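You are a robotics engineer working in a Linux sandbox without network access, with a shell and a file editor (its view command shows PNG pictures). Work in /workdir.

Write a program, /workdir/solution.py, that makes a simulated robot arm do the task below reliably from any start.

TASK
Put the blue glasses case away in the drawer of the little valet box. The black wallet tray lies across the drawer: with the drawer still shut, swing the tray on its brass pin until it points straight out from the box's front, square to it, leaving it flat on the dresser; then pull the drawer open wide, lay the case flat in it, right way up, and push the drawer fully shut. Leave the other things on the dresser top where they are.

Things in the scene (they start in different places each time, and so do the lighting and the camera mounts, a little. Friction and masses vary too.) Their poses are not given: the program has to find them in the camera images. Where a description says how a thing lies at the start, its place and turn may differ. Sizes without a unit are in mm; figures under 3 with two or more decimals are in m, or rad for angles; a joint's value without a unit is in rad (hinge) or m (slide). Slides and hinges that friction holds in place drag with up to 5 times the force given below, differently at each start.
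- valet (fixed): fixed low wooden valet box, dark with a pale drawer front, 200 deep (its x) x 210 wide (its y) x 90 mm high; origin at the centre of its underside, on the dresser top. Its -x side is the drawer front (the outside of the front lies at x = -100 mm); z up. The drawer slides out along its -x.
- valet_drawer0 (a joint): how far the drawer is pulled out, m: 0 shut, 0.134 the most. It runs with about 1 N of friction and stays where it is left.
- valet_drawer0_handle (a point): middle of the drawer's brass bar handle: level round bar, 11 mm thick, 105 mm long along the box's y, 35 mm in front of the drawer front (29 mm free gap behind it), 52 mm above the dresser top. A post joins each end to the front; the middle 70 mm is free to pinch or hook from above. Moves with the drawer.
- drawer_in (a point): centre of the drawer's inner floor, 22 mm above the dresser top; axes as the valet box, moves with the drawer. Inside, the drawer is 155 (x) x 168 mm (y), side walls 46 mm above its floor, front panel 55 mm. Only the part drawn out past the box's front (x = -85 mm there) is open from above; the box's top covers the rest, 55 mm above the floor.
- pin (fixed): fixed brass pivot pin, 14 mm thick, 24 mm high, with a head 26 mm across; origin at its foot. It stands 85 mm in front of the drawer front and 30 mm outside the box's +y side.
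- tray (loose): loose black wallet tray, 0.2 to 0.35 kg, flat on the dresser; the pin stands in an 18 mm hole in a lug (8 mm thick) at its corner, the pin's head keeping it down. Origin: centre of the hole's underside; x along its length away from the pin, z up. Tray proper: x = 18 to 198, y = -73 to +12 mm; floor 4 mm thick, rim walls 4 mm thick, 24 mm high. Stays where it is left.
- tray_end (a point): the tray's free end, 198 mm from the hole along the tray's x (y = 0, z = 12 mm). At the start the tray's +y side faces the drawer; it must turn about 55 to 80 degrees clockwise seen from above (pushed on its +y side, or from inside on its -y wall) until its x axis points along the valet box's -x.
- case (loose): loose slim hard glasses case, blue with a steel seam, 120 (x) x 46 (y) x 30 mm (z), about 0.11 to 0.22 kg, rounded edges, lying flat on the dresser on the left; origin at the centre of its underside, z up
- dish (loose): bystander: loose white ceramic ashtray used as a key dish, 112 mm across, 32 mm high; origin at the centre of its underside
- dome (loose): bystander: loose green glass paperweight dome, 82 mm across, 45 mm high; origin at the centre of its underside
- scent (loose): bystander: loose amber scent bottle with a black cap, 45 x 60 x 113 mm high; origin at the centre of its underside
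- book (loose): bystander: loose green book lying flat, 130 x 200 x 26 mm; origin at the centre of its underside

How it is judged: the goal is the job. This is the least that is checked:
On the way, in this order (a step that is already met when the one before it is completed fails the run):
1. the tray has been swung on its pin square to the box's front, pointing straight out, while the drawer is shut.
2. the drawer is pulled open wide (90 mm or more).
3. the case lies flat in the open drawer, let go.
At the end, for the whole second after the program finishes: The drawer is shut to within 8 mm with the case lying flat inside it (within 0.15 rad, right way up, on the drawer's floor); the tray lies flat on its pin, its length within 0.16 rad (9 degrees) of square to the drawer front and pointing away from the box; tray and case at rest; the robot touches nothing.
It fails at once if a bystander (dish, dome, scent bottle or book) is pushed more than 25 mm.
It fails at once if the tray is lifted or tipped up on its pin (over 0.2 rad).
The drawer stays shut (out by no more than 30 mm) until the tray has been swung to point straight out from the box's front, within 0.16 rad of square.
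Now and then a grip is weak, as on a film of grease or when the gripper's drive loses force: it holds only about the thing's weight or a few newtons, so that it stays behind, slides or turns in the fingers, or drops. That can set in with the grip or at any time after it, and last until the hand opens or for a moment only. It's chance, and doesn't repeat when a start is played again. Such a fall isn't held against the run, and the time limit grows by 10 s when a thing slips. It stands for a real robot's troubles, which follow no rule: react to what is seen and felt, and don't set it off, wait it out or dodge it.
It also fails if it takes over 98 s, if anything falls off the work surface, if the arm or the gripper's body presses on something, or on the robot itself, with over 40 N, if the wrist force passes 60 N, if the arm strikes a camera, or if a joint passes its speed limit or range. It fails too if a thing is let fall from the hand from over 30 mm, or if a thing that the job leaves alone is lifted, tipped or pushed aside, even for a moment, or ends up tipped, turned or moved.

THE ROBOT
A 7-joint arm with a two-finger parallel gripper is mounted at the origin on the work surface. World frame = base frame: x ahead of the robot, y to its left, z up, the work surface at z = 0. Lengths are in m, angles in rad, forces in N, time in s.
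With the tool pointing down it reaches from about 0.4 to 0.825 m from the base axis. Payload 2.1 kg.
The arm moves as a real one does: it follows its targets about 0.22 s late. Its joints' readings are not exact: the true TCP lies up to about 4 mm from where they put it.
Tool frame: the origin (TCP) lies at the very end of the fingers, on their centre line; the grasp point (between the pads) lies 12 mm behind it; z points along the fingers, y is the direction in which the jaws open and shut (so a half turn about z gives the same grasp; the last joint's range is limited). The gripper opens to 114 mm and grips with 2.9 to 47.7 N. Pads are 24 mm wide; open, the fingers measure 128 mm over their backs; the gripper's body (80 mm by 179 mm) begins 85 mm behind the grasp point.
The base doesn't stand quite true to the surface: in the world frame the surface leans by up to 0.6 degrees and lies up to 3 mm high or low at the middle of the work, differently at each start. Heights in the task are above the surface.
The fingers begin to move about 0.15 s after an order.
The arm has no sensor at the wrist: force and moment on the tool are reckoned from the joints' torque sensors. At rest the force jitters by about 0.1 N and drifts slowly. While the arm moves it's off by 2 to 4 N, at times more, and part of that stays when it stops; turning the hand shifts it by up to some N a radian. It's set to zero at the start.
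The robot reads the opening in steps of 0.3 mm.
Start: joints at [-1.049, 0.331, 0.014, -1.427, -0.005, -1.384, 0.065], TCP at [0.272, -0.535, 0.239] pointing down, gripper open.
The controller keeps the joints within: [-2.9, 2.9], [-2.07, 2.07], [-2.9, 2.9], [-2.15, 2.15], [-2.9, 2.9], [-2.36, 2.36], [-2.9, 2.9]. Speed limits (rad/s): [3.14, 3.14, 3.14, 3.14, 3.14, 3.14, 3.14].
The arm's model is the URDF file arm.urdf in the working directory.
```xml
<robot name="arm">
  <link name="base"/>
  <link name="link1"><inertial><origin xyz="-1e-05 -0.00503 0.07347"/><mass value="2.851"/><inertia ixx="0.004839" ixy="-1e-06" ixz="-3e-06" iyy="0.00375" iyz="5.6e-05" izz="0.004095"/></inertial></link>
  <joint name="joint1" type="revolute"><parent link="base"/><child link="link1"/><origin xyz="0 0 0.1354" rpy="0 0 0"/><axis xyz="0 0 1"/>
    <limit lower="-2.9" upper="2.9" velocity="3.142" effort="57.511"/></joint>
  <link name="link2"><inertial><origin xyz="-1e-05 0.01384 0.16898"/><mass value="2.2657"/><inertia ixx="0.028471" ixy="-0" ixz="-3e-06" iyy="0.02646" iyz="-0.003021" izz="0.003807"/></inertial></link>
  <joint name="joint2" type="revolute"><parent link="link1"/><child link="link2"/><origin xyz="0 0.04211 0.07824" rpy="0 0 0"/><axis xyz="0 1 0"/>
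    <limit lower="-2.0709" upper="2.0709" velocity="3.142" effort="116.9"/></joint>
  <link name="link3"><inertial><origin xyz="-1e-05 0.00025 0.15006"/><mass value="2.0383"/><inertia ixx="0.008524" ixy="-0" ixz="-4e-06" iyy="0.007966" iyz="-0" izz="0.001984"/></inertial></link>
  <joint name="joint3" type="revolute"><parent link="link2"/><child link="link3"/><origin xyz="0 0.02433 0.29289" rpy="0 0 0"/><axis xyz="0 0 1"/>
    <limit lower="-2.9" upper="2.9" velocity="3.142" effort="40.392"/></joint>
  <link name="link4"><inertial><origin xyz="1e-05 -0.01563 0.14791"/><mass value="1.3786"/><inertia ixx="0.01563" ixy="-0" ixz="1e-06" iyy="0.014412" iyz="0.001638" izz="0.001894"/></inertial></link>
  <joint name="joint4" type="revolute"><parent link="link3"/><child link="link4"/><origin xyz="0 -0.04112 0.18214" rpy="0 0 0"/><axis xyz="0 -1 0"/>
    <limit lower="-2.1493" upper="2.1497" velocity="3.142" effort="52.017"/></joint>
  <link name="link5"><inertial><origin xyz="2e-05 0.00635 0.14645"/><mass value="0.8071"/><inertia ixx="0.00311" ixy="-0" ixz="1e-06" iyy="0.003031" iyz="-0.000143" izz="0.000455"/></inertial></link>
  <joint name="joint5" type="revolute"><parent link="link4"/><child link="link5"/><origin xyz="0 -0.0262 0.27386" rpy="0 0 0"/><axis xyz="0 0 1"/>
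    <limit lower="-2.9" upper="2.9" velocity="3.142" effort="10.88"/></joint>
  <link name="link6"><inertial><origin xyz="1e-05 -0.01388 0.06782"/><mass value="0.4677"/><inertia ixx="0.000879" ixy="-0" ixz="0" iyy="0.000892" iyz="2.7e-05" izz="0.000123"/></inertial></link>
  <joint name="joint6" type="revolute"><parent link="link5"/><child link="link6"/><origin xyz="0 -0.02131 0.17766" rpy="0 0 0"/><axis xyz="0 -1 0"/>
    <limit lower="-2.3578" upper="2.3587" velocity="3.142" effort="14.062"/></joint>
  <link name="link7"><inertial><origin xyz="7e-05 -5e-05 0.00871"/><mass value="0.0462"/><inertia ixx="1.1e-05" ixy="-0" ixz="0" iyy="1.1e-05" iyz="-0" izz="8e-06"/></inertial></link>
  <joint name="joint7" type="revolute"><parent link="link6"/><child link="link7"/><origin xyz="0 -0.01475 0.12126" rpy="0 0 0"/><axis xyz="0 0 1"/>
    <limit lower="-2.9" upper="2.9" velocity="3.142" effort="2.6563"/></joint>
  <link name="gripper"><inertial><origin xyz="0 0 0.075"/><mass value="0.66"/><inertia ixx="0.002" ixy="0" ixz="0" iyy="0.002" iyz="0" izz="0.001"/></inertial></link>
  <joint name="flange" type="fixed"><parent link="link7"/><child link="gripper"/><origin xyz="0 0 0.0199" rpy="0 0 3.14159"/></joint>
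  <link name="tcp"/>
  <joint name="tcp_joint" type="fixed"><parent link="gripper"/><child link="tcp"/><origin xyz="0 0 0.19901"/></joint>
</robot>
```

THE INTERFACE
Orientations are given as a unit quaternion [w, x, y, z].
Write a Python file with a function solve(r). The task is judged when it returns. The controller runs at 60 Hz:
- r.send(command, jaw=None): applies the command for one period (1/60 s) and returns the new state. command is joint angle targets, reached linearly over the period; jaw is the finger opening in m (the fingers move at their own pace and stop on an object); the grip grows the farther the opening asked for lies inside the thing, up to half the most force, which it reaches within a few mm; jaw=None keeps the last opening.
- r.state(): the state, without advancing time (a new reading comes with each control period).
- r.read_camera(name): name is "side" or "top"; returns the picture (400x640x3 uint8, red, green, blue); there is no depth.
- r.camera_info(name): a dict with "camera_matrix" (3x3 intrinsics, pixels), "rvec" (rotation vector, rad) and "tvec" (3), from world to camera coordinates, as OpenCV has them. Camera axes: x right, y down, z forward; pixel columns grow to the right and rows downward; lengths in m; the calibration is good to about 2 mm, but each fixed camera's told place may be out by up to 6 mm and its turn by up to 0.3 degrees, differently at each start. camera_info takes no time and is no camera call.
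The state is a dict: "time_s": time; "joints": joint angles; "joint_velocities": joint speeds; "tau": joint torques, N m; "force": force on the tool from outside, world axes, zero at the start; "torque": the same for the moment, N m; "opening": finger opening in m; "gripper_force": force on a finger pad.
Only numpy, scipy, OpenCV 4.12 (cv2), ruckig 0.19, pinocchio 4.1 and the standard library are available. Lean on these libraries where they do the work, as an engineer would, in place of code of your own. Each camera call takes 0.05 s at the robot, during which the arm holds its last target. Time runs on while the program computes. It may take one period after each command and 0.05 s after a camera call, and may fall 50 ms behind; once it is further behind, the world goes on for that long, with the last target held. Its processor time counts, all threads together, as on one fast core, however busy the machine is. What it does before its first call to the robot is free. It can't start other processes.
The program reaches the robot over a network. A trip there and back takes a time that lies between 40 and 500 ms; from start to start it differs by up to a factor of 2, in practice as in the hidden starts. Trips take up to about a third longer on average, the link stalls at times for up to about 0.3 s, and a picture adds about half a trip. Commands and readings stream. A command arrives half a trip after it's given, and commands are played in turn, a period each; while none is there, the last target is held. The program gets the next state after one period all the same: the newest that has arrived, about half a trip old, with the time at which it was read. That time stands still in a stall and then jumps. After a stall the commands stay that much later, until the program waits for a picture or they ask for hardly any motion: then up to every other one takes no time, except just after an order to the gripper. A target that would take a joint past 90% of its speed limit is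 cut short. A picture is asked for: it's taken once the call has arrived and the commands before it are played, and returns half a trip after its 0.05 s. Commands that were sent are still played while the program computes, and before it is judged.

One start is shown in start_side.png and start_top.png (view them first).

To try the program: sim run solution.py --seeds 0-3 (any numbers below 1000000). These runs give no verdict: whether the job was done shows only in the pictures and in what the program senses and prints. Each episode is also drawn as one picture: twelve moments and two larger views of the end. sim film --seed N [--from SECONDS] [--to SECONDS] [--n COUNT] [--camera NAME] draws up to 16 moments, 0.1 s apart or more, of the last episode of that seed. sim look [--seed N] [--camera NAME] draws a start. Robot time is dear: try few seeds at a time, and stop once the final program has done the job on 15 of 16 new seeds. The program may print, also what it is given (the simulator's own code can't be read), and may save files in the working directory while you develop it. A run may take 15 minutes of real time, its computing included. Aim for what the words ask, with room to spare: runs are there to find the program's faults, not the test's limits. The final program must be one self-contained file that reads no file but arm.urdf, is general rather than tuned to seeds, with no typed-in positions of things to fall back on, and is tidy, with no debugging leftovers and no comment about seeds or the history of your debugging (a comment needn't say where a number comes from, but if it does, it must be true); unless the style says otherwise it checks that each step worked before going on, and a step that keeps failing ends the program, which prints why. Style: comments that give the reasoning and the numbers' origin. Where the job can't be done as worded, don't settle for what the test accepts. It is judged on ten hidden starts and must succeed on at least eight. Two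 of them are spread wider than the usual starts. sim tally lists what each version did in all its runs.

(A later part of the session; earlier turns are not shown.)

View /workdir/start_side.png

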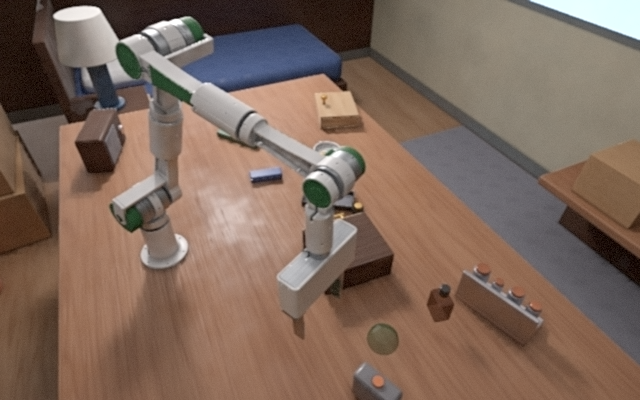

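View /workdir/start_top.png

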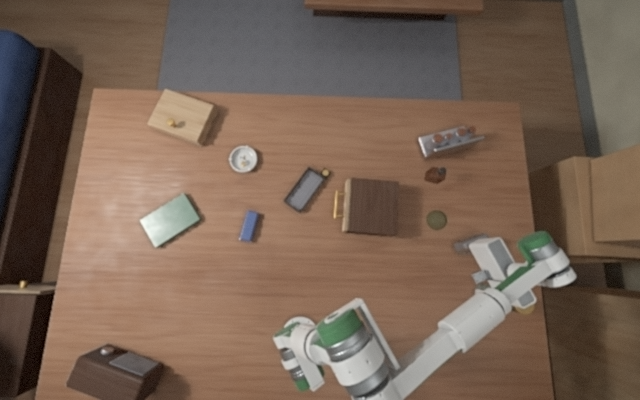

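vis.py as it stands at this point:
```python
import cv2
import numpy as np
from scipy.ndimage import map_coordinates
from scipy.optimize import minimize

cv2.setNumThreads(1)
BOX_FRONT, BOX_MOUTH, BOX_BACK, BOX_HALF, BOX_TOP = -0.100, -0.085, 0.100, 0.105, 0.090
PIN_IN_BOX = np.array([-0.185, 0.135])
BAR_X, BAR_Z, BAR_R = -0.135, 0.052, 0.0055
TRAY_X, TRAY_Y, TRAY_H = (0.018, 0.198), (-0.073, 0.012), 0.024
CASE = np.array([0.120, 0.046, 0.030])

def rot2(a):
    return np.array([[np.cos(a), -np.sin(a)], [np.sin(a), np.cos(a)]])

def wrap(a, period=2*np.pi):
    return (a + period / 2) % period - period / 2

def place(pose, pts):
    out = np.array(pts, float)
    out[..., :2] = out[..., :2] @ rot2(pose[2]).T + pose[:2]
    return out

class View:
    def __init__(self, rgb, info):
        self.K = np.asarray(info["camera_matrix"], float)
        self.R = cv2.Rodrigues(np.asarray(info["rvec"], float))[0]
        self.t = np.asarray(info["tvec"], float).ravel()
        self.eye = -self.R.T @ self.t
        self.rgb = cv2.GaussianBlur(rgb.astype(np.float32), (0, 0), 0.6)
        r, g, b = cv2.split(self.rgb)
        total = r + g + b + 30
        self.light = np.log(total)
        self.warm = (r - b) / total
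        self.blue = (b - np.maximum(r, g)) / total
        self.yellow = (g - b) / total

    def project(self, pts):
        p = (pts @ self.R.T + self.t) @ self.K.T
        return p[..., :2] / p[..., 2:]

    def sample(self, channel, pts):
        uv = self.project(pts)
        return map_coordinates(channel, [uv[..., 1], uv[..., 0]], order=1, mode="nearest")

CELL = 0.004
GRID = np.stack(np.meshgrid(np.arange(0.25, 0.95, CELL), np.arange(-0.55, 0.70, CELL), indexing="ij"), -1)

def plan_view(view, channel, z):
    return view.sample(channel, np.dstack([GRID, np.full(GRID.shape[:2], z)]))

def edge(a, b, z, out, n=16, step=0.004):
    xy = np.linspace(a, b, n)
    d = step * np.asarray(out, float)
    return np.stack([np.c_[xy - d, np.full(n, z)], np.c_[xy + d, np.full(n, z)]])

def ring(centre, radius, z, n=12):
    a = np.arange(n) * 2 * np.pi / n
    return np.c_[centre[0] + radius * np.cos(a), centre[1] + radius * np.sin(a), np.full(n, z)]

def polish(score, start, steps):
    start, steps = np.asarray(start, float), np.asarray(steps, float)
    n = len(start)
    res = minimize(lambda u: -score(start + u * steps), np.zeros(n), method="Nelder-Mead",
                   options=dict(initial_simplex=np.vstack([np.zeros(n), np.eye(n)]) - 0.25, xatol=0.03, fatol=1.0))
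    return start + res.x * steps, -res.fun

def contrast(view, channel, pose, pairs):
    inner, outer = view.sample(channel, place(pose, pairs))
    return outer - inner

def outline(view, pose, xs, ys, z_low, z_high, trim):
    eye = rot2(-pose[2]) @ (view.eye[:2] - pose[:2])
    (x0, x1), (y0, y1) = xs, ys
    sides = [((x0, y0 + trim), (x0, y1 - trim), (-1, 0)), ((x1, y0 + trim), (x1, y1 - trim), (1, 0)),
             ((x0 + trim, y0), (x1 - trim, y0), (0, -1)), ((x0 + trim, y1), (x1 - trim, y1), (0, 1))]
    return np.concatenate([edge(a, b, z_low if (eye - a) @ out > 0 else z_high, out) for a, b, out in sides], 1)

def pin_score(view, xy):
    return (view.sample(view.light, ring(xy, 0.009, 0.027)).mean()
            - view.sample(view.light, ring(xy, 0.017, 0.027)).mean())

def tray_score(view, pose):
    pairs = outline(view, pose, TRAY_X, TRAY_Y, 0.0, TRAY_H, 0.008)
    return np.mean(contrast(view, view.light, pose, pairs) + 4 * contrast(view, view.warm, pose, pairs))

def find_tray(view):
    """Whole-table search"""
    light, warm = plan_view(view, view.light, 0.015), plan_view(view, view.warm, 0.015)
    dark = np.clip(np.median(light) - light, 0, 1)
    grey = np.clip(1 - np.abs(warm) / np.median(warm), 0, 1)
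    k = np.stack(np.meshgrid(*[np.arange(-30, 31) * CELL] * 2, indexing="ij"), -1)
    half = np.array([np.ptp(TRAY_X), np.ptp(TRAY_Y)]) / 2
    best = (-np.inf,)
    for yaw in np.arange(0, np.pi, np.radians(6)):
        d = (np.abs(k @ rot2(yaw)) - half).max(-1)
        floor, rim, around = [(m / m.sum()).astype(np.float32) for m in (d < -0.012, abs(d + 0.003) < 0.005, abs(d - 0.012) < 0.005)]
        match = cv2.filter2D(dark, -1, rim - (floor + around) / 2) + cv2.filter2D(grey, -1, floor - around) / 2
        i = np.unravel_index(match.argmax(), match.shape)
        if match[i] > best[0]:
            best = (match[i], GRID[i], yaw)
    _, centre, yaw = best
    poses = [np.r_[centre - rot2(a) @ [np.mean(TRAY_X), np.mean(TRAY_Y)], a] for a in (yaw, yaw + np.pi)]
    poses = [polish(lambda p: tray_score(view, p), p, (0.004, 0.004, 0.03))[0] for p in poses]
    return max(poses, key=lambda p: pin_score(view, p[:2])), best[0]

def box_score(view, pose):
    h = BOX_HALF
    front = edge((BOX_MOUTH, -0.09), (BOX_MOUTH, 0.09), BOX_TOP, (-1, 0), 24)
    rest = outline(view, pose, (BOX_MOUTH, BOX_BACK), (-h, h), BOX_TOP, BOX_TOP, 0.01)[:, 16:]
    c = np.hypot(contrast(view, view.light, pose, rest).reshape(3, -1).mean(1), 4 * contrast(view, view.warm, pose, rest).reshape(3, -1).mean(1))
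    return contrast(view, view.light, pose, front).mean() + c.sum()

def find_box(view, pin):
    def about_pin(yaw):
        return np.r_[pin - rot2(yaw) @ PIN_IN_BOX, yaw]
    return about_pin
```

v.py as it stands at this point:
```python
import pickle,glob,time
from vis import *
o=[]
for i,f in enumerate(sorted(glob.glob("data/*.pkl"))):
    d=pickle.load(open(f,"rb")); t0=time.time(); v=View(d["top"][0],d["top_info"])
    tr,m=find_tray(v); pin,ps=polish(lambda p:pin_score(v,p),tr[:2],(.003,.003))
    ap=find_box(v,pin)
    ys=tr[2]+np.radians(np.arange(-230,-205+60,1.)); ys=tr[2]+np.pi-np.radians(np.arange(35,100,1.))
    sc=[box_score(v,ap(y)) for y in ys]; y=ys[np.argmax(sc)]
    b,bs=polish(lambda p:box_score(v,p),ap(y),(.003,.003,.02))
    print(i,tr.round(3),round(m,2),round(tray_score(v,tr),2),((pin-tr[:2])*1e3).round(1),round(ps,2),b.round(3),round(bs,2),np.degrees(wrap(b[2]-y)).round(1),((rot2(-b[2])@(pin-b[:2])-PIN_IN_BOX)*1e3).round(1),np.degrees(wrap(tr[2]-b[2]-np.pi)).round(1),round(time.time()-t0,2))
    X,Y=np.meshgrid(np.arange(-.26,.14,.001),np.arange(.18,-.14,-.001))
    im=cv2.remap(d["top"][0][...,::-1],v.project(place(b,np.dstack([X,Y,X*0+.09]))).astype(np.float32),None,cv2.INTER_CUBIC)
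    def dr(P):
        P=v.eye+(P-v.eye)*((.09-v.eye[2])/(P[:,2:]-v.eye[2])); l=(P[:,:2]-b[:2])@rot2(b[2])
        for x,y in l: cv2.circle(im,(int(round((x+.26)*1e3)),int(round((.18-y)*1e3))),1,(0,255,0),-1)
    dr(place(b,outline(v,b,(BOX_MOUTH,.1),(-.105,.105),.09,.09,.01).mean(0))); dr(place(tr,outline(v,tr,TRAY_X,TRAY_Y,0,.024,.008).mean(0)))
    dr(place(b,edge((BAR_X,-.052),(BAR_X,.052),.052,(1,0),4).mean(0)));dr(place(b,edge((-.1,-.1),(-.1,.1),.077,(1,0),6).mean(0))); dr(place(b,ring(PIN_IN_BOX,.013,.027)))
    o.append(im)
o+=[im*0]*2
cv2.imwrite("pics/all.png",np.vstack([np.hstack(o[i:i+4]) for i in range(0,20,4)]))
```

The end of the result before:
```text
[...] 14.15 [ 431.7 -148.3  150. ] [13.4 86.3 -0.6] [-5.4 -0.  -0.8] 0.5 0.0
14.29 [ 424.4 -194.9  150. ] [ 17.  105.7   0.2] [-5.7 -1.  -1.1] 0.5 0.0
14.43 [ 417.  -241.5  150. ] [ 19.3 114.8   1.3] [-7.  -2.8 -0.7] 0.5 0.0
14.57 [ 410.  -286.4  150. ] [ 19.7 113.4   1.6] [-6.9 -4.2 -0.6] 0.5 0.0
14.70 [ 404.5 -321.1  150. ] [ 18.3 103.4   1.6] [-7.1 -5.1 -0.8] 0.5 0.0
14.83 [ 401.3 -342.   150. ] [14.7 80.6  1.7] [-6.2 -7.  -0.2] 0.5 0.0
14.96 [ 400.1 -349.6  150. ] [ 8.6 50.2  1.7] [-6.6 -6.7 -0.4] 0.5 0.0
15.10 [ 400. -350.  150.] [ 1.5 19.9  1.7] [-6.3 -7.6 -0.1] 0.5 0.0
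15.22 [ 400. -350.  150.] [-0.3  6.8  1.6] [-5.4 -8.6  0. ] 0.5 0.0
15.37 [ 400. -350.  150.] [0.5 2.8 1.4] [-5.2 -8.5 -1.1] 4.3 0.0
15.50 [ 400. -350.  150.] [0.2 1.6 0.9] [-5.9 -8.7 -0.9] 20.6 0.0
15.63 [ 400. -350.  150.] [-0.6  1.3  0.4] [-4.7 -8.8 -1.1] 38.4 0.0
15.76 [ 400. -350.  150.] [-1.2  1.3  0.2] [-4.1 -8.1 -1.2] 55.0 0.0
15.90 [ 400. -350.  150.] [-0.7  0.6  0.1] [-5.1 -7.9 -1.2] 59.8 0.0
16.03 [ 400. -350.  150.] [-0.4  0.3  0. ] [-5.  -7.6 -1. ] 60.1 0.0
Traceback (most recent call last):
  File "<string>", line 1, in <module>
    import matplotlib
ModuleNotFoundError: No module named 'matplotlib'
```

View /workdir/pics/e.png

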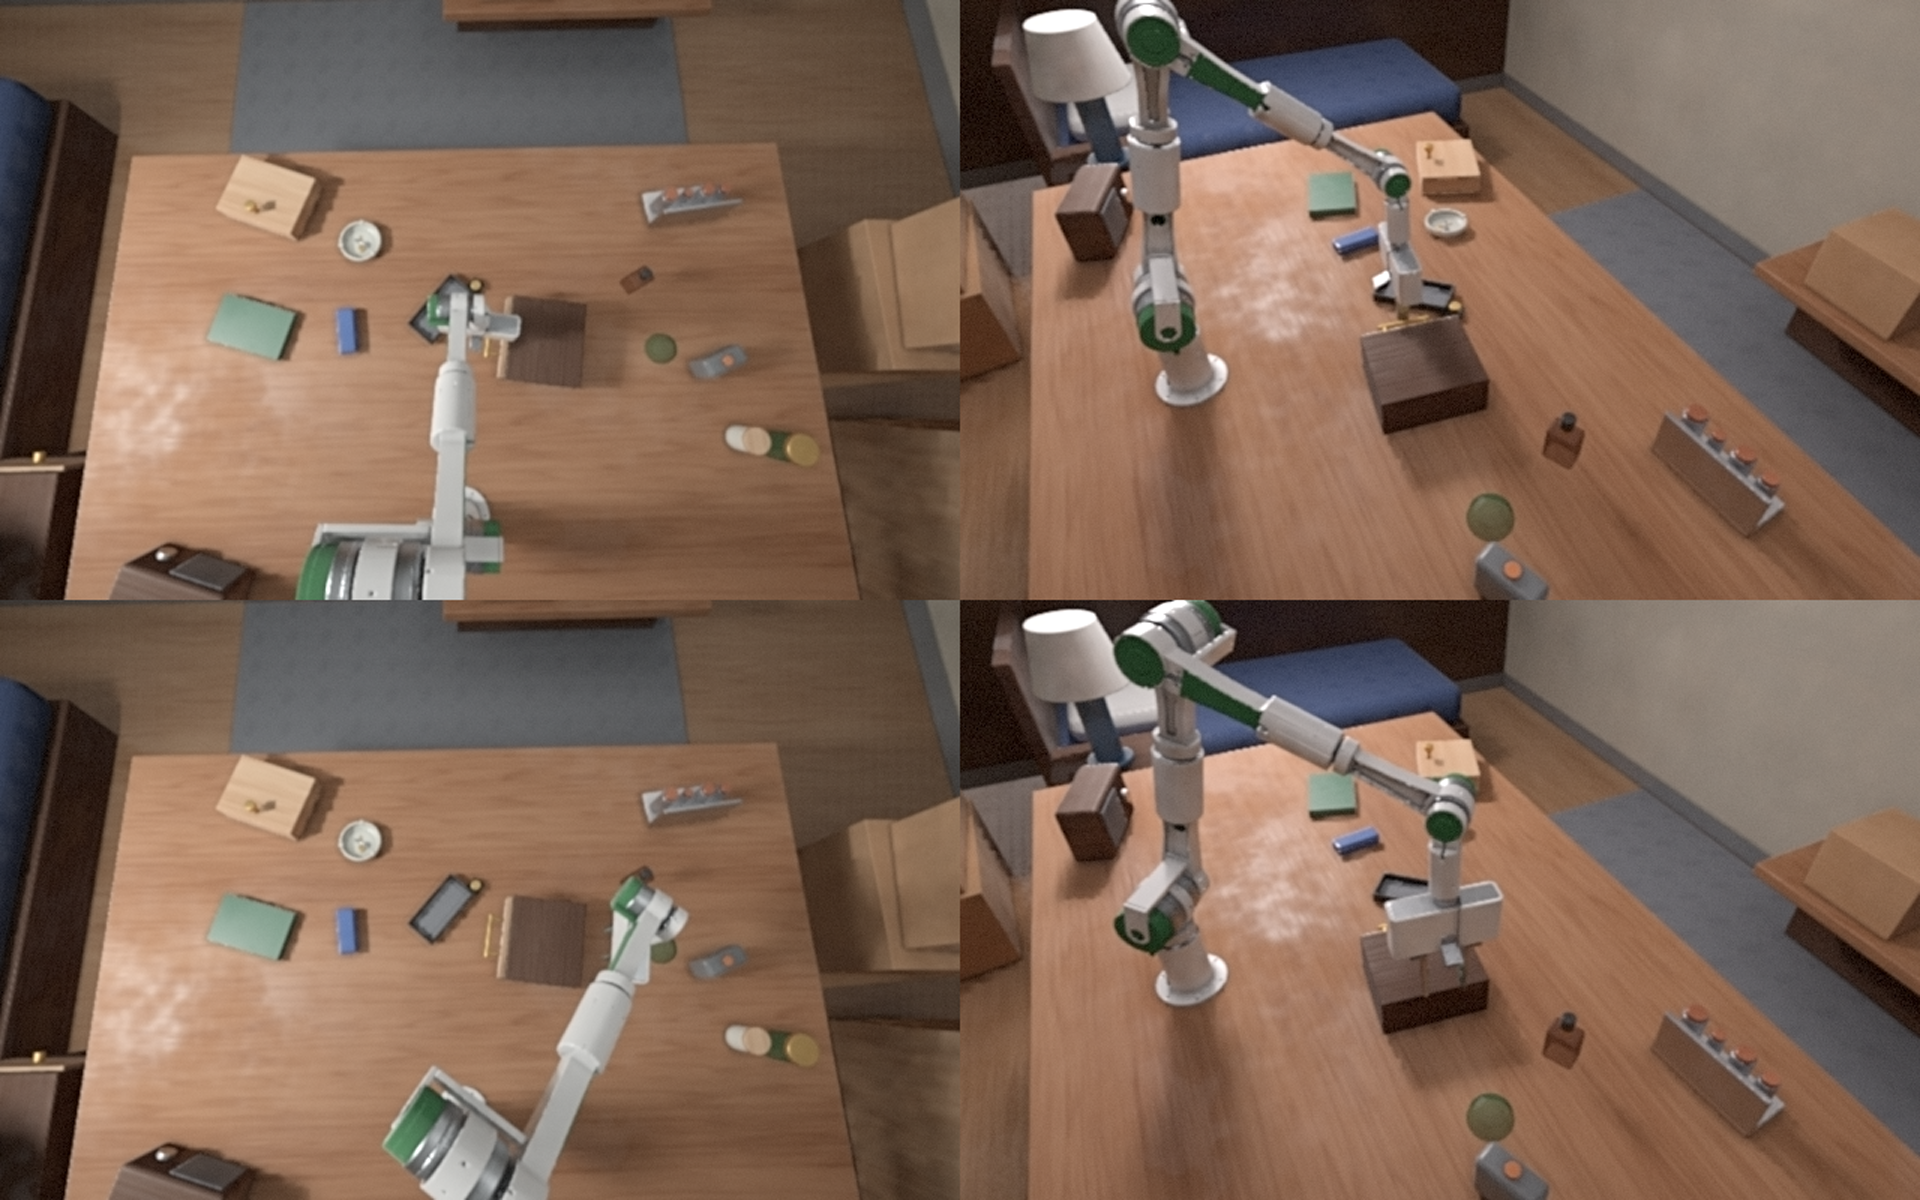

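```bash
cd /workdir; cat > solution.py <<'E'
"""Swing the wallet tray aside, open the valet's drawer, lay the glasses case in it, shut it.

Things are found by fitting their known outlines to the top camera's picture. Camera and arm
together may be out by over 10 mm, so that offset is measured on the way: across the box from
where the pushed tray comes to lie, along the box by touching the shut drawer's handle.
After each step the arm swings out of view and the result is checked in a new picture.

A planar pose is (x, y, yaw). A hand pose is (x, y, z, yaw), yaw being the jaws' direction.
"""
import cv2
import numpy as np
import pinocchio
from ruckig import InputParameter, Ruckig, Synchronization, Trajectory
from scipy.ndimage import map_coordinates
from scipy.optimize import minimize

cv2.setNumThreads(1)

# Sizes from the task, each in its thing's own frame.
BOX_MOUTH, BOX_BACK, BOX_HALF, BOX_TOP = -0.085, 0.100, 0.105, 0.090
PANEL_X, PANEL_TOP = -0.0925, 0.077            # the drawer's front panel, x = -100 to -85 mm
DRAWER_FLOOR, DRAWER_HALF, DRAWER_TRAVEL = 0.022, 0.084, 0.134
BAR_X, BAR_Z, BAR_RADIUS, BAR_GAP = -0.135, 0.052, 0.0055, 0.029
PIN_IN_BOX = np.array([-0.185, 0.135])
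PIN_HEAD_Z = 0.027
TRAY_X, TRAY_Y, TRAY_HEIGHT, TRAY_WALL = (0.018, 0.198), (-0.073, 0.012), 0.024, 0.004
CASE_LENGTH, CASE_WIDTH, CASE_HEIGHT = 0.120, 0.046, 0.030
FINGER = 0.007                                 # thickness: (128 - 114) / 2 mm

# Choices.
POKE_JAW = 0.002                               # fingers together, as one tool to push and hook with
POKE_HALF = POKE_JAW / 2 + FINGER
PUSH_RADIUS = 0.170                            # long lever, yet 16 mm of wall beyond the 24 mm finger
HOOK_Z = BAR_Z - 0.014                         # tip well below the bar's axis, and above tray and case
PULL = DRAWER_TRAVEL - 0.010                   # wide open, short of the end stop
GRASP_DEPTH = 0.007                            # tip below the case's middle: 8 mm over what it lies on
HOVER_Z = 0.130                                # tip clears the box (90 mm) and the bottle (113 mm)
PARK = (0.20, 0.43, 0.17)                      # on the left, where the arm is in neither camera's way
SQUARE = np.radians(3)                         # a third of what the task allows
TRIES = 4
DT = 1 / 60


class Failure(Exception):
    """A step can't be completed; the message says why."""


class Bump(Failure):
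    """The hand met something where the way should have been free."""


def unit(angle):
    return np.array([np.cos(angle), np.sin(angle)])


def rot2(angle):
    return np.array([unit(angle), unit(angle + np.pi / 2)]).T


def wrap(angle, period=2 * np.pi):
    return (angle + period / 2) % period - period / 2


def place(pose, points):
    """Points given in the frame of a planar pose, in world coordinates."""
    out = np.array(points, float)
    out[..., :2] = out[..., :2] @ rot2(pose[2]).T + pose[:2]
    return out


def local(pose, xy):
    return (np.asarray(xy) - pose[:2]) @ rot2(pose[2])


# ---------------------------------------------------------------- seeing

CELL = 0.004                                   # about one pixel of the top camera on the dresser
GRID = np.stack(np.meshgrid(np.arange(0.25, 0.95, CELL), np.arange(-0.55, 0.70, CELL),
                            indexing="ij"), -1)    # the dresser top within the arm's reach
BLUE = 0.06                                    # blueness: the tray's grey floor is under this, the case over


class View:
    """One picture, as colour ratios that depend little on the lighting."""

    def __init__(self, robot, name):
        rgb = cv2.GaussianBlur(robot.read_camera(name).astype(np.float32), (0, 0), 0.6)
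        info = robot.camera_info(name)
        self.K = np.asarray(info["camera_matrix"], float)
        self.R = cv2.Rodrigues(np.asarray(info["rvec"], float))[0]
        self.t = np.asarray(info["tvec"], float).ravel()
        self.eye = -self.R.T @ self.t
        r, g, b = cv2.split(rgb)
        total = r + g + b + 30                 # the 30 keeps noise in black from reading as colour
        self.light = total / np.median(self.plan(total, 0.0))      # bare wood is 1
        self.warm = (r - b) / total
        self.red = (r - g) / total
        self.yellow = (g - b) / total
        self.blue = (b - np.maximum(r, g)) / total

    def project(self, points):
        p = (points @ self.R.T + self.t) @ self.K.T
        return p[..., :2] / p[..., 2:]

    def sample(self, channel, points):
        uv = self.project(points)
        return map_coordinates(channel, [uv[..., 1], uv[..., 0]], order=1, mode="nearest")

    def plan(self, channel, z):
        """The channel over GRID, as if everything lay at height z."""
        return self.sample(channel, np.dstack([GRID, np.full(GRID.shape[:2], z)]))

    def contrast(self, channel, pose, edges):
        inner, outer = self.sample(channel, place(pose, edges))
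        return outer - inner

    def outline(self, pose, xs, ys, z_low, z_high):
        """The four edges of a block's silhouette: low on sides that face the camera, else high."""
        eye = local(pose, self.eye[:2])
        (x0, x1), (y0, y1), trim = xs, ys, 0.008       # corners are blurred or rounded
        sides = [((x0, y0 + trim), (x0, y1 - trim), (-1, 0)), ((x1, y0 + trim), (x1, y1 - trim), (1, 0)),
                 ((x0 + trim, y0), (x1 - trim, y0), (0, -1)), ((x0 + trim, y1), (x1 - trim, y1), (0, 1))]
        return np.stack([edge(a, b, z_low if (eye - a) @ out > 0 else z_high, out)
                         for a, b, out in sides], 1)


def line(a, b, z):
    return np.c_[np.linspace(a, b, 24), np.full(24, z)]


def edge(a, b, z, outward):
    """Points a pixel inside and a pixel outside the level edge from a to b."""
    step = CELL * np.r_[outward, 0]
    return np.stack([line(a, b, z) - step, line(a, b, z) + step])


def polish(score, start, steps):
    """The nearest maximum of score, and its value."""
    n = len(start)
    simplex = np.vstack([np.zeros(n), np.eye(n)]) - 0.25
    found = minimize(lambda u: -score(start + u * steps), np.zeros(n), method="Nelder-Mead",
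                     options=dict(initial_simplex=simplex, xatol=0.03, fatol=np.inf))
    return start + found.x * steps, -found.fun


POSE_STEPS = np.array([0.004, 0.004, 0.03])


def pin_score(view, xy):
    """The pin's head (13 mm radius) is a bright disc on the tray's black lug."""
    ring = unit(np.arange(16) * np.pi / 8).T
    inner, outer = [view.sample(view.light, np.c_[xy + radius * ring, np.full(16, PIN_HEAD_Z)]).mean()
                    for radius in (0.009, 0.017)]
    return inner - outer


def tray_score(view, pose):
    """The rim is darker and greyer than the wood; greyness tells it from its own shadow."""
    edges = view.outline(pose, TRAY_X, TRAY_Y, 0.0, TRAY_HEIGHT)
    return np.mean(view.contrast(view.light, pose, edges) + 4 * view.contrast(view.warm, pose, edges))


def ridge(view, channel, box, x, z, half_length, half_width):
    """How much a strip along the box's y stands out from what lies on either side of it."""
    before, on, behind = view.sample(channel, place(box, [
        line((x + d, -half_length), (x + d, half_length), z) for d in (-half_width, 0, half_width)])).mean(1)
    return on - (before + behind) / 2


def front_score(view, box, out):
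    """Evidence for the pale panel and the brass bar with the drawer drawn out this far."""
    return (ridge(view, view.light, box, PANEL_X - out, PANEL_TOP, 0.085, 0.013)
            + 8 * ridge(view, view.yellow, box, BAR_X - out, BAR_Z, 0.045, 0.011))


def box_score(view, pose):
    """The dark top ends at the pale panel in front; elsewhere it may meet wood or shadow."""
    edges = view.outline(pose, (BOX_MOUTH, BOX_BACK), (-BOX_HALF, BOX_HALF), BOX_TOP, BOX_TOP)
    light, warm = [view.contrast(c, pose, edges).mean(1) for c in (view.light, view.warm)]
    return (light[0] + np.hypot(light[1:], 4 * warm[1:]).sum()
            + pin_score(view, place(pose, PIN_IN_BOX)) + front_score(view, pose, 0.0) / 2)


def find_tray(view):
    """Search the dresser for a dark rim round a grey floor; the pin tells the ends apart."""
    warm = view.plan(view.warm, TRAY_HEIGHT / 2)
    dark = np.clip(1 - view.plan(view.light, TRAY_HEIGHT / 2), 0, 1)
    grey = np.clip(1 - np.abs(warm) / np.median(warm), 0, 1)
    window = np.stack(np.meshgrid(*[np.arange(-30, 31) * CELL] * 2, indexing="ij"), -1)
    half = np.array([np.ptp(TRAY_X), np.ptp(TRAY_Y)]) / 2
    matches = []
    for yaw in np.arange(0, np.pi, np.radians(6)):
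        outside = (np.abs(window @ rot2(yaw)) - half).max(-1)
        floor, rim, around = [m / m.sum() for m in (
            outside < -0.012, abs(outside + 0.003) < 0.005, abs(outside - 0.012) < 0.005)]
        match = (cv2.filter2D(dark, -1, rim - (floor + around) / 2)
                 + cv2.filter2D(grey, -1, floor - around) / 2)
        matches.append((match.max(), GRID.reshape(-1, 2)[match.argmax()], yaw))
    _, centre, yaw = max(matches, key=lambda m: m[0])
    fits = []
    for angle in (yaw, yaw + np.pi):
        start = np.r_[centre - rot2(angle) @ [np.mean(TRAY_X), np.mean(TRAY_Y)], angle]
        fits.append(polish(lambda p: tray_score(view, p), start, POSE_STEPS))
    pose, score = max(fits, key=lambda fit: pin_score(view, fit[0][:2]))
    if score < 0.15:                           # about half of what a tray in plain view gives
        raise Failure("the tray can't be seen")
    return pose


def find_box(view, tray):
    """The box stands at a known place from the pin, so only its turn has to be searched for."""
    pin, _ = polish(lambda xy: pin_score(view, xy), tray[:2], POSE_STEPS[:2])
    yaws = tray[2] + np.pi - np.radians(np.arange(25, 110))    # the task's 55 to 80 degrees, +-30
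    start = max((np.r_[pin - rot2(yaw) @ PIN_IN_BOX, yaw] for yaw in yaws),
                key=lambda pose: box_score(view, pose))
    pose, score = polish(lambda p: box_score(view, p), start, POSE_STEPS)
    if score < 0.6:                            # about half of what a box in plain view gives
        raise Failure("the valet box can't be seen")
    return np.r_[pose[:2], wrap(pose[2])]


def drawer_travel(view, box):
    outs = np.arange(-0.004, DRAWER_TRAVEL + 0.006, 0.001)
    return max(outs, key=lambda out: front_score(view, box, out))


def blue_patch(view, z):
    """Where the case's colour shows, laid on the plane at height z (None if nowhere)."""
    mask = (view.plan(view.blue, z) > BLUE).astype(np.uint8)
    mask = cv2.morphologyEx(mask, cv2.MORPH_CLOSE, np.ones((3, 3)))    # bridge the steel seam
    count, labels, stats, _ = cv2.connectedComponentsWithStats(mask)
    areas = stats[1:, cv2.CC_STAT_AREA] * CELL ** 2
    if count < 2 or areas.max() < CASE_LENGTH * CASE_WIDTH / 5:
        return None
    return GRID[labels == 1 + areas.argmax()]


def fit_case(view, z, width=CASE_WIDTH, height=CASE_HEIGHT):
    """Pose and score of the case, given that its middle is at height z."""
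    patch = blue_patch(view, z)
    if patch is None:
        raise Failure("the case can't be seen")
    along = np.linalg.eigh(np.cov(patch.T))[1][:, 1]
    rise = height / 2 - 0.005                  # the rounded edges cut the silhouette's corners

    def score(pose):
        edges = view.outline(pose, (-CASE_LENGTH / 2, CASE_LENGTH / 2), (-width / 2, width / 2),
                             z - rise, z + rise)
        return view.contrast(view.warm, pose, edges).mean()

    return polish(score, np.r_[patch.mean(0), np.arctan2(along[1], along[0])], POSE_STEPS)


def finger_room(view, case, z):
    """Gap to leave between each pad and the case: half of the free space there, 5 to 14 mm."""
    wood = np.median(view.plan(view.red, 0.0))
    gaps = np.arange(0.010, 0.036, 0.002)      # nearer than 10 mm the case's own colour bleeds in
    room = []
    for side in (-1, 1):
        strips = [line((-0.016, y), (0.016, y), z + 0.010) for y in side * (CASE_WIDTH / 2 + gaps)]
        taken = view.sample(view.red, place(case, strips)).min(1) < 0.3 * wood
        free = gaps[taken.argmax()] if taken.any() else np.inf
        room.append(np.clip((free - FINGER) / 2, 0.005, 0.014))
    return room


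# ---------------------------------------------------------------- moving

class Arm:
    """Moves the hand, pointing down, along smooth paths and stops it on contact."""

    SHOULDER_Z, HAND_LENGTH = 0.214, 0.340     # from the URDF: joint 2's height; joint 6 to the TCP
    FOLDED = 0.460                             # shoulder to wrist with the elbow 0.05 rad from its stop
    BUMP_FORCE = 15.0                          # well over the reading's error and the drawer's 5 N

    def __init__(self, robot):
        self.model = pinocchio.buildModelFromUrdf("arm.urdf")
        self.data = self.model.createData()
        self.tcp = self.model.getFrameId("tcp")
        self.robot = robot
        self.state = robot.state()
        self.q = np.array(self.state["joints"])
        frame = self.forward(self.q)
        self.pose = np.r_[frame.translation, np.arctan2(frame.rotation[1, 1], frame.rotation[0, 1])]
        self.jaw = None
        self.stale = 0                         # periods since the last new reading

    def forward(self, q):
        pinocchio.framesForwardKinematics(self.model, self.data, q)
        return self.data.oMf[self.tcp].copy()

    def position(self):
        return self.forward(np.asarray(self.state["joints"])).translation

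    def orientation(self, pose):
        """Straight down, except that near the base the wrist leans out to spare the elbow."""
        x, y, z, yaw = pose
        c, s = unit(yaw)
        radius = np.hypot(x, y)
        rise = z + self.HAND_LENGTH - self.SHOULDER_Z
        lack = np.sqrt(max(self.FOLDED ** 2 - rise ** 2, 0)) - radius
        lean = 0.004 * np.logaddexp(0, lack / 0.004) / self.HAND_LENGTH    # a smooth max(0, lack)
        return pinocchio.exp3(np.array([-y, x, 0]) * lean / radius) @ np.array(
            [[-s, c, 0], [c, s, 0], [0, 0, -1]])

    def command(self, pose):
        """One control period. Joint 3 stays still, which keeps the elbow up."""
        q, rotation = self.q, self.orientation(pose)
        for _ in range(2):
            frame = self.forward(q)
            error = np.r_[pose[:3] - frame.translation, pinocchio.log3(rotation @ frame.rotation.T)]
            J = pinocchio.computeFrameJacobian(self.model, self.data, q, self.tcp,
                                               pinocchio.LOCAL_WORLD_ALIGNED)
            J[:, 2] = 0
            q = q + J.T @ np.linalg.solve(J @ J.T + 1e-6 * np.eye(6), error)
        if np.any(np.abs(q) > self.model.upperPositionLimit) or np.abs(q - self.q).max() > 2.8 * DT:
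            raise Failure(f"the hand can't reach {np.round(pose, 3)}")
        self.q, self.pose = q, np.array(pose)
        state = self.robot.send(q, self.jaw)
        self.stale = self.stale + 1 if state["time_s"] == self.state["time_s"] else 0
        self.state = state

    def wait(self, done, timeout):
        for _ in range(round(timeout / DT)):
            self.command(self.pose)
            if done():
                return True
        return False

    def settle(self):
        """Let the lagging arm catch up with its target."""
        self.wait(lambda: np.linalg.norm(self.position() - self.pose[:3]) < 0.0015, 1.0)

    def set_jaw(self, opening):
        self.jaw = opening
        self.wait(lambda: abs(self.state["opening"] - opening) < 0.002, 1.5)

    def follow(self, start, goal, speeds, to_pose=np.array, watch=None):
        """Go from start to goal in a straight line of the coordinates that to_pose takes."""
        n = len(start)
        plan, path = InputParameter(n), Trajectory(n)
        plan.current_position, plan.target_position = start, goal
        plan.max_velocity = speeds
        plan.max_acceleration = [4.0 * v for v in speeds]      # full speed in about 0.4 s
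        plan.max_jerk = [30.0 * v for v in speeds]
        plan.synchronization = Synchronization.Phase
        Ruckig(n).calculate(plan, path)
        rest = np.array(self.state["force"])
        for t in np.arange(DT, path.duration + DT, DT):
            self.command(to_pose(path.at_time(min(t, path.duration))[0]))
            if np.linalg.norm(self.state["force"] - rest) > self.BUMP_FORCE:
                self.give_way()
                raise Bump(f"the hand met something at {np.round(self.position(), 3)}")
            if watch:
                watch()

    def move(self, pose, speed=0.25, watch=None):
        self.follow(self.pose, pose, [speed] * 3 + [1.2], watch=watch)

    def move_z(self, z, speed=0.25, watch=None):
        self.move(np.r_[self.pose[:2], z, self.pose[3]], speed, watch)

    def swing(self, pose, pace=1.0, watch=None):
        """A long move, round the base: it keeps clear of the column and bounds joints 1 and 7."""
        def polar(p):
            azimuth = np.arctan2(p[1], p[0])
            return [np.hypot(p[0], p[1]), azimuth, p[2], p[3] - azimuth]

        self.follow(polar(self.pose), polar(pose), [pace * v for v in (0.35, 1.0, 0.3, 1.7)],
                    lambda c: np.r_[c[0] * unit(c[1]), c[2], c[3] + c[1]], watch)

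    def give_way(self):
        """Take the target back to where the hand is: the lag has let it run on into the contact."""
        start, goal = self.pose, np.r_[self.position(), self.pose[3]]
        steps = max(2, int(np.linalg.norm(goal - start) / (0.4 * DT)) + 1)
        for pose in np.linspace(start, goal, steps + 1)[1:]:
            self.command(pose)

    def touch(self, goal, force=5.0, speed=0.010, watch=None):
        """Creep towards goal; return where something resisted, or None if nothing did.

        The arm is stiff (up to 8 N/mm, measured) and the answer comes 0.3 s late, hence 10 mm/s.
        The force is compared with its own value half a second before, which cancels its drift.
        """
        start = self.pose
        distance = np.linalg.norm((goal - start)[:3])
        direction = (goal - start)[:3] / distance
        pushes = [-self.state["force"] @ direction] * 30
        gone = 0.0
        while gone < distance + 0.4 * speed:   # the extra 0.4 s lets the last readings come in
            if self.stale < 4:                 # don't advance blind while the link stalls
                gone += speed * DT
            self.command(start + (goal - start) * min(gone / distance, 1.0))
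            pushes.append(-self.state["force"] @ direction)
            if np.mean(pushes[-2:]) - np.median(pushes[-40:-20]) > force:
                contact = self.position()
                self.give_way()
                return contact
            if watch:
                watch()
        return None

    @staticmethod
    def jaw_yaw(xy, axis, near):
        """The half turn of the jaw axis closest to near that keeps joint 7 within 2.5 rad."""
        centred = np.arctan2(xy[1], xy[0]) - np.pi / 2         # the yaw with joint 7 at zero
        yaw = near + wrap(axis - near, np.pi)
        return yaw if abs(yaw - centred) < 2.5 else centred + wrap(axis - centred, np.pi)


# ---------------------------------------------------------------- the job

class Slip(Failure):
    """The case is no longer firmly in the fingers."""


class Job:
    def __init__(self, robot):
        self.robot = robot
        self.arm = Arm(robot)
        self.view = View(robot, "top")
        self.tray = find_tray(self.view)
        self.box = find_box(self.view, self.tray)
        self.box_yaw = Arm.jaw_yaw(self.box, self.box[2], -np.pi / 2)      # jaws along the box's x
        self.offset = np.zeros(2)              # where the arm finds a thing, minus where it is seen
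        self.shut_x = None                     # the hand's x in the box frame when it touches the shut handle
        self.out = 0.0                         # how far the drawer is seen to be out

    def say(self, text):
        print(f"{self.arm.state['time_s']:5.1f} s  {text}")

    def hand(self, frame, x, y, z, yaw):
        return np.r_[place(frame, [x, y]) + self.offset, z, yaw]

    def at_box(self, x, z):
        return self.hand(self.box, x, 0.0, z, self.box_yaw)

    def box_x(self, position):
        return local(self.box, position[:2] - self.offset)[0]

    def go_over(self, pose):
        self.arm.swing(np.r_[pose[:2], HOVER_Z, pose[3]])

    def rise(self):
        self.arm.move_z(max(HOVER_Z, self.arm.pose[2]), 0.3)

    def look(self):
        self.rise()
        turn = np.arctan2(PARK[1], PARK[0]) - np.arctan2(self.arm.pose[1], self.arm.pose[0])
        self.arm.swing(np.r_[PARK, self.arm.pose[3] + turn])
        self.view = View(self.robot, "top")
        self.out = drawer_travel(self.view, self.box)

    def repeat(self, what, done, act):
        """Act and look again until the picture shows the step done."""
        reason = "it still isn't done"
        for _ in range(TRIES):
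            if done():
                return
            try:
                act()
            except (Bump, Slip) as trouble:
                reason = str(trouble)
                self.say(f"{what}: {reason}")
            self.look()
        if not done():
            raise Failure(f"{what} failed {TRIES} times: {reason}")

    # The tray.

    def tray_error(self):
        return wrap(self.tray[2] - self.box[2] - np.pi)

    def tray_is_square(self):
        self.tray = find_tray(self.view)
        self.say(f"tray {np.degrees(self.tray_error()):.1f} degrees from square")
        if self.pushed_to is not None:
            # The wall stopped where the finger did, which shows the offset across the tray.
            position, contact_y = self.pushed_to
            miss = local(self.tray, position[:2] - self.offset)[1] - contact_y
            if abs(miss) < 0.018:              # more than camera and arm can err: the finger missed
                self.offset = self.offset + miss * unit(self.tray[2] + np.pi / 2)
            self.pushed_to = None
        return abs(self.tray_error()) < SQUARE

    pushed_to = None

    def push_tray(self):
        """Push the +y wall round the pin: from outside, or from inside if it has gone too far.

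        A level push can't lift the tray, as a grip could.
        """
        arm, error = self.arm, self.tray_error()
        if error > 0:
            contact_y, clear, z = TRAY_Y[1] + POKE_HALF, 0.018, TRAY_HEIGHT / 2
        else:
            contact_y, clear, z = TRAY_Y[1] - TRAY_WALL - POKE_HALF, -0.018, (TRAY_HEIGHT + TRAY_WALL) / 2
        pivot = self.tray[:2]
        final_yaw = self.box_yaw - np.pi / 2

        def at(angle, y):
            frame = np.r_[pivot, self.box[2] + np.pi + angle]
            return self.hand(frame, PUSH_RADIUS, y, z, final_yaw + angle)

        lead = clear / PUSH_RADIUS             # the arc begins this far short of the wall
        arm.jaw = POKE_JAW
        self.go_over(at(error + lead, contact_y))
        arm.move_z(z + 0.020)
        arm.move_z(z, 0.04)
        arm.follow([error + lead], [0.0], [0.40], lambda a: at(a[0], contact_y))   # 70 mm/s: no coasting
        arm.settle()
        self.pushed_to = (arm.position(), contact_y)
        arm.move(at(0.0, contact_y + clear / 2), 0.1)

    # The drawer.

    def before_bar(self, out):
        """Bring the closed fingers down 18 mm in front of the handle; return the x of contact."""
        contact_x = BAR_X - BAR_RADIUS - POKE_HALF - out
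        self.arm.jaw = POKE_JAW
        self.go_over(self.at_box(contact_x - 0.018, HOOK_Z))
        self.arm.move_z(HOOK_Z, 0.2)
        return contact_x

    def feel_handle(self):
        """The shut drawer is rigid, so touching its handle gives the offset along the box."""
        expected = self.before_bar(0.0)
        self.arm.settle()
        contact = self.arm.touch(self.at_box(expected + 0.018, HOOK_Z), speed=0.014)
        if contact is None:
            raise Bump("the handle isn't where it was seen")
        self.offset = self.offset + (self.box_x(contact) - expected) * unit(self.box[2])
        self.shut_x = expected
        self.arm.move(self.at_box(expected - 0.005, HOOK_Z), 0.1)
        self.arm.move_z(PANEL_TOP)

    def drawer_is_open(self):
        self.say(f"drawer {self.out * 1000:.0f} mm out")
        return self.out > PULL - 0.015

    def pull_drawer(self):
        """Hook the closed fingers behind the bar and draw it out along the slide."""
        arm = self.arm
        out = self.out
        slack = BAR_GAP / 2 - POKE_HALF
        gap_x = BAR_X + BAR_RADIUS + BAR_GAP / 2
        if self.shut_x is None:
            self.feel_handle()
            out = 0.0
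        else:
            arm.jaw = POKE_JAW
            self.go_over(self.at_box(gap_x - out, HOOK_Z))
        arm.move(self.at_box(gap_x - out, arm.pose[2]), 0.15)
        arm.move_z(HOOK_Z, 0.08)
        arm.move(self.at_box(gap_x - slack - PULL, HOOK_Z), 0.08)
        arm.move(self.at_box(gap_x - PULL, HOOK_Z), 0.05)      # off the bar before rising

    def drawer_is_shut(self):
        self.say(f"drawer {self.out * 1000:.0f} mm out")
        return self.out < 0.005 and self.felt_shut

    felt_shut = False

    def push_drawer(self):
        """Push the bar home: briskly to 8 mm short, then by feel until the drawer stops."""
        arm = self.arm
        self.before_bar(self.out)
        arm.move(self.at_box(self.shut_x - 0.008, HOOK_Z), 0.07)
        arm.settle()
        arm.touch(self.at_box(self.shut_x + 0.004, HOOK_Z), force=8.0)
        short = self.shut_x - self.box_x(arm.position())
        self.felt_shut = short < 0.003
        self.say(f"handle stopped {short * 1000:.1f} mm from where it was felt when shut")
        arm.move(self.at_box(self.shut_x - 0.015, HOOK_Z), 0.1)

    # The case.

    def case_is_in(self):
        """Locate the case; true if it lies on the drawer's floor, wholly within the walls."""
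        z = DRAWER_FLOOR + CASE_HEIGHT / 2
        case, score = fit_case(self.view, z)
        corners = local(self.box, place(case, np.array([[1, 1], [1, -1], [-1, 1], [-1, -1]])
                                        * [CASE_LENGTH / 2, CASE_WIDTH / 2]))
        inside = (np.abs(corners[:, 1]).max() < DRAWER_HALF + 0.002
                  and corners[:, 0].min() > BOX_MOUTH - self.out - 0.002
                  and corners[:, 0].max() < BOX_MOUTH + 0.002)
        if not inside:
            z = CASE_HEIGHT / 2
            case, score = fit_case(self.view, z)
        self.case, self.case_z = case, z
        self.say(f"case {'in' if inside else 'outside'} the drawer at {np.round(local(self.box, case[:2]), 3)} {score:.2f} {fit_case(self.view, z+.008, CASE_HEIGHT, CASE_WIDTH)[1]:.2f}")
        return inside

    def check_grip(self):
        state = self.arm.state
        if state["opening"] < CASE_WIDTH - 0.006:
            raise Slip("the case has left the fingers")

    def pick_case(self):
        arm = self.arm
        right, left = finger_room(self.view, self.case, self.case_z)
        z = self.case_z - GRASP_DEPTH
        yaw = Arm.jaw_yaw(self.case, self.case[2] + np.pi / 2, self.box_yaw)
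        grasp = self.hand(self.case, 0.0, (left - right) / 2, z, yaw)
        arm.jaw = CASE_WIDTH + left + right
        self.go_over(grasp)
        arm.move_z(z + 0.040)
        arm.settle()
        arm.move_z(z, 0.04)
        arm.settle()
        arm.jaw = CASE_WIDTH - 0.012
        arm.wait(lambda: arm.state["gripper_force"] > 15, 1.2)
        arm.wait(lambda: False, 0.15)
        self.check_grip()

    def put_case(self):
        arm = self.arm
        self.pick_case()
        rest_z = DRAWER_FLOOR + CASE_HEIGHT / 2 - GRASP_DEPTH
        carry_z = PANEL_TOP + 0.030
        middle = BOX_MOUTH - self.out / 2
        arm.move_z(carry_z, 0.15, self.check_grip)
        arm.swing(self.at_box(middle, carry_z), 0.7, self.check_grip)
        arm.move_z(rest_z + 0.016, 0.10, self.check_grip)
        arm.settle()
        contact = arm.touch(self.at_box(middle, rest_z - 0.012), watch=self.check_grip)
        self.say(f"{contact} {self.offset}")
        arm.set_jaw(CASE_WIDTH + 0.018)

    def run(self):
        self.repeat("swinging the tray", self.tray_is_square, self.push_tray)
        self.repeat("opening the drawer", self.drawer_is_open, self.pull_drawer)
        self.repeat("putting the case in", self.case_is_in, self.put_case)
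        self.repeat("shutting the drawer", self.drawer_is_shut, self.push_drawer)
        self.tray_is_square()
        self.say("done")


def solve(r):
    try:
        Job(r).run()
    except Failure as failure:
        print(f"stopped: {failure}")
E
cat > wrap.py <<'E'

import pickle as _p, time as _t
_solve=solve
class _R:
    def __init__(s,r): s.r=r; s.log=[]; s.ims=[]
    def state(s): return s.r.state()
    def camera_info(s,n): return s.r.camera_info(n)
    def read_camera(s,n):
        im=s.r.read_camera(n); s.ims.append((n,s.r.state()["time_s"],im,s.r.camera_info(n))); return im
    def send(s,q,jaw=None):
        st=s.r.send(q,jaw); s.log.append((q,jaw,st)); return st
def solve(r):
    w=_R(r)
    try: _solve(w)
    finally:
        f=f"logs/{_t.time_ns()//1000%10**11}.pkl"; print(f); _p.dump((w.log,w.ims),open(f,"wb"))
E
mkdir -p logs; cat > v.py <<'E'
import pickle,glob,time
from solution import *
class F:
    def __init__(s,im,info): s.im,s.info=im,info
    def read_camera(s,n): return s.im
    def camera_info(s,n): return s.info
if __name__=="__main__":
  for i,f in enumerate(sorted(glob.glob("data/*.pkl"))):
    d=pickle.load(open(f,"rb")); t0=time.time(); v=View(F(d["top"][0],d["top_info"]),"top")
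    tr=find_tray(v); t1=time.time(); b=find_box(v,tr); c,cs=fit_case(v,.015)
    print(i,round(tray_score(v,tr),2),round(box_score(v,b),2),b.round(3),((local(b,tr[:2])-PIN_IN_BOX)*1e3).round(1),np.degrees(wrap(tr[2]-b[2]-np.pi)).round(1),drawer_travel(v,b).round(3),c.round(3),round(cs,2),round(fit_case(v,.023,.03,.046)[1],2),np.round(finger_room(v,c,.015),3),round(t1-t0,2),round(time.time()-t1,2))
E
python3 v.py; cat solution.py wrap.py > dev.py; sim run dev.py --seeds 0-1
```

```text
0 0.33 1.49 [ 0.579 -0.287 -1.436] [ 3.4 -1.3] 69.7 -0.001 [0.401 0.195 2.072] 0.11 0.1 [0.014 0.014] 0.3 0.15
1 0.38 1.27 [ 0.423 -0.21  -1.722] [5.3 2.4] 57.0 0.005 [ 0.472  0.297 -3.059] 0.11 0.1 [0.014 0.014] 0.29 0.15
2 0.37 1.24 [ 0.502 -0.193 -1.686] [3.8 1.7] 60.3 0.007 [0.469 0.391 0.967] 0.11 0.09 [0.014 0.014] 0.28 0.14
3 0.31 1.12 [ 0.545 -0.347 -1.544] [5.6 1.2] 68.9 0.008 [ 0.435  0.275 -3.042] 0.1 0.1 [0.014 0.014] 0.29 0.14
4 0.34 0.94 [ 0.527 -0.187 -1.729] [3.1 5.7] 69.3 0.003 [0.456 0.25  2.745] 0.11 0.1 [0.014 0.014] 0.29 0.14
5 0.33 1.31 [ 0.501 -0.134 -1.635] [ 5.5 -2. ] 61.4 -0.001 [0.427 0.365 1.722] 0.11 0.1 [0.014 0.014] 0.28 0.14
6 0.28 1.07 [ 0.504 -0.305 -1.605] [4.2 2.4] 76.4 0.001 [0.538 0.34  1.343] 0.09 0.08 [0.014 0.014] 0.29 0.14
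7 0.36 1.15 [ 0.521 -0.142 -1.641] [4.1 3.5] 63.3 -0.001 [0.444 0.362 0.851] 0.1 0.08 [0.014 0.014] 0.28 0.13
8 0.35 1.23 [ 0.493 -0.274 -1.494] [5.5 3. ] 63.7 0.006 [0.472 0.234 1.203] 0.11 0.09 [0.014 0.014] 0.29 0.14
9 0.31 1.0 [ 0.558 -0.341 -1.485] [ 6.7 -0.6] 58.5 0.007 [0.522 0.335 2.288] 0.09 0.09 [0.014 0.014] 0.29 0.15
10 0.34 1.02 [ 0.441 -0.36  -1.746] [3.9 2.9] 71.0 0.004 [ 0.388  0.31  -2.707] 0.11 0.1 [0.014 0.014] 0.3 0.15
11 0.31 1.15 [ 0.477 -0.211 -1.679] [3.6 2. ] 64.8 0.006 [ 0.582  0.376 -2.965] 0.09 0.09 [0.014 0.014] 0.3 0.14
12 0.33 1.25 [ 0.512 -0.205 -1.675] [ 6.6 -1.1] 69.2 0.003 [0.408 0.165 2.662] 0.11 0.1 [0.014 0.014] 0.28 0.12
13 0.29 1.01 [ 0.503 -0.286 -1.641] [4.6 0.1] 75.6 0.007 [ 0.499  0.169 -3.057] 0.09 0.09 [0.014 0.014] 0.27 0.14
14 0.34 1.34 [ 0.52  -0.217 -1.615] [ 6.5 -1.5] 71.8 0.004 [0.502 0.236 2.593] 0.11 0.11 [0.014 0.014] 0.28 0.13
seed 0: ran (56.06 s, 1.59 s of it while the program computed)
  peaks (forces smoothed over 0.04 s; joint_speed as a share of its limit): {'wrist_N': 15.84, 'joint_speed': 0.57}
  printed:
      0.0 s  tray 57.0 degrees from square
     10.1 s  tray -3.2 degrees from square
     17.3 s  tray 1.3 degrees from square
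     17.3 s  drawer 4 mm out
     30.1 s  drawer 120 mm out
     30.1 s  case outside the drawer at [-0.509 -0.027] 0.11 0.10
     41.5 s  [ 0.43867743 -0.06722482  0.02786227] [-0.00626907 -0.00094913]
     44.4 s  case in the drawer at [-0.143 -0.005] 0.10 0.09
     44.4 s  drawer 120 mm out
     51.2 s  handle stopped -0.2 mm from where it was felt when shut
     54.2 s  drawer 4 mm out
     54.2 s  tray 1.3 degrees from square
     54.2 s  done
    logs/17695302750.pkl
seed 1: ran (49.99 s, 1.34 s of it while the program computed)
  peaks (forces smoothed over 0.04 s; joint_speed as a share of its limit): {'wrist_N': 9.22, 'joint_speed': 0.63}
  printed:
      0.0 s  tray 69.7 degrees from square
     10.4 s  tray 1.0 degrees from square
     10.4 s  drawer -1 mm out
     23.8 s  drawer 122 mm out
     23.8 s  case outside the drawer at [-0.502 -0.111] 0.11 0.10
     35.4 s  [ 0.56456051 -0.1509639   0.02917983] [ 0.00549953 -0.00808656]
     38.3 s  case in the drawer at [-0.143  0.002] 0.09 0.09
     38.3 s  drawer 122 mm out
     45.1 s  handle stopped -0.0 mm from where it was felt when shut
     48.2 s  drawer -1 mm out
     48.2 s  tray 1.1 degrees from square
     48.2 s  done
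    logs/17690660955.pkl
seed 0 drawn, picture: /workdir/pics/film_21_0.png
seed 1 drawn, picture: /workdir/pics/film_21_1.png
2 run
Traceback (most recent call last):
  File "/workdir/v.py", line 10, in <module>
    tr=find_tray(v); t1=time.time(); b=find_box(v,tr); c,cs=fit_case(v,.015)
                                                            ~~~~~~~~^^^^^^^^
  File "/workdir/solution.py", line 242, in fit_case
    raise Failure("the case can't be seen")
solution.Failure: the case can't be seen
```

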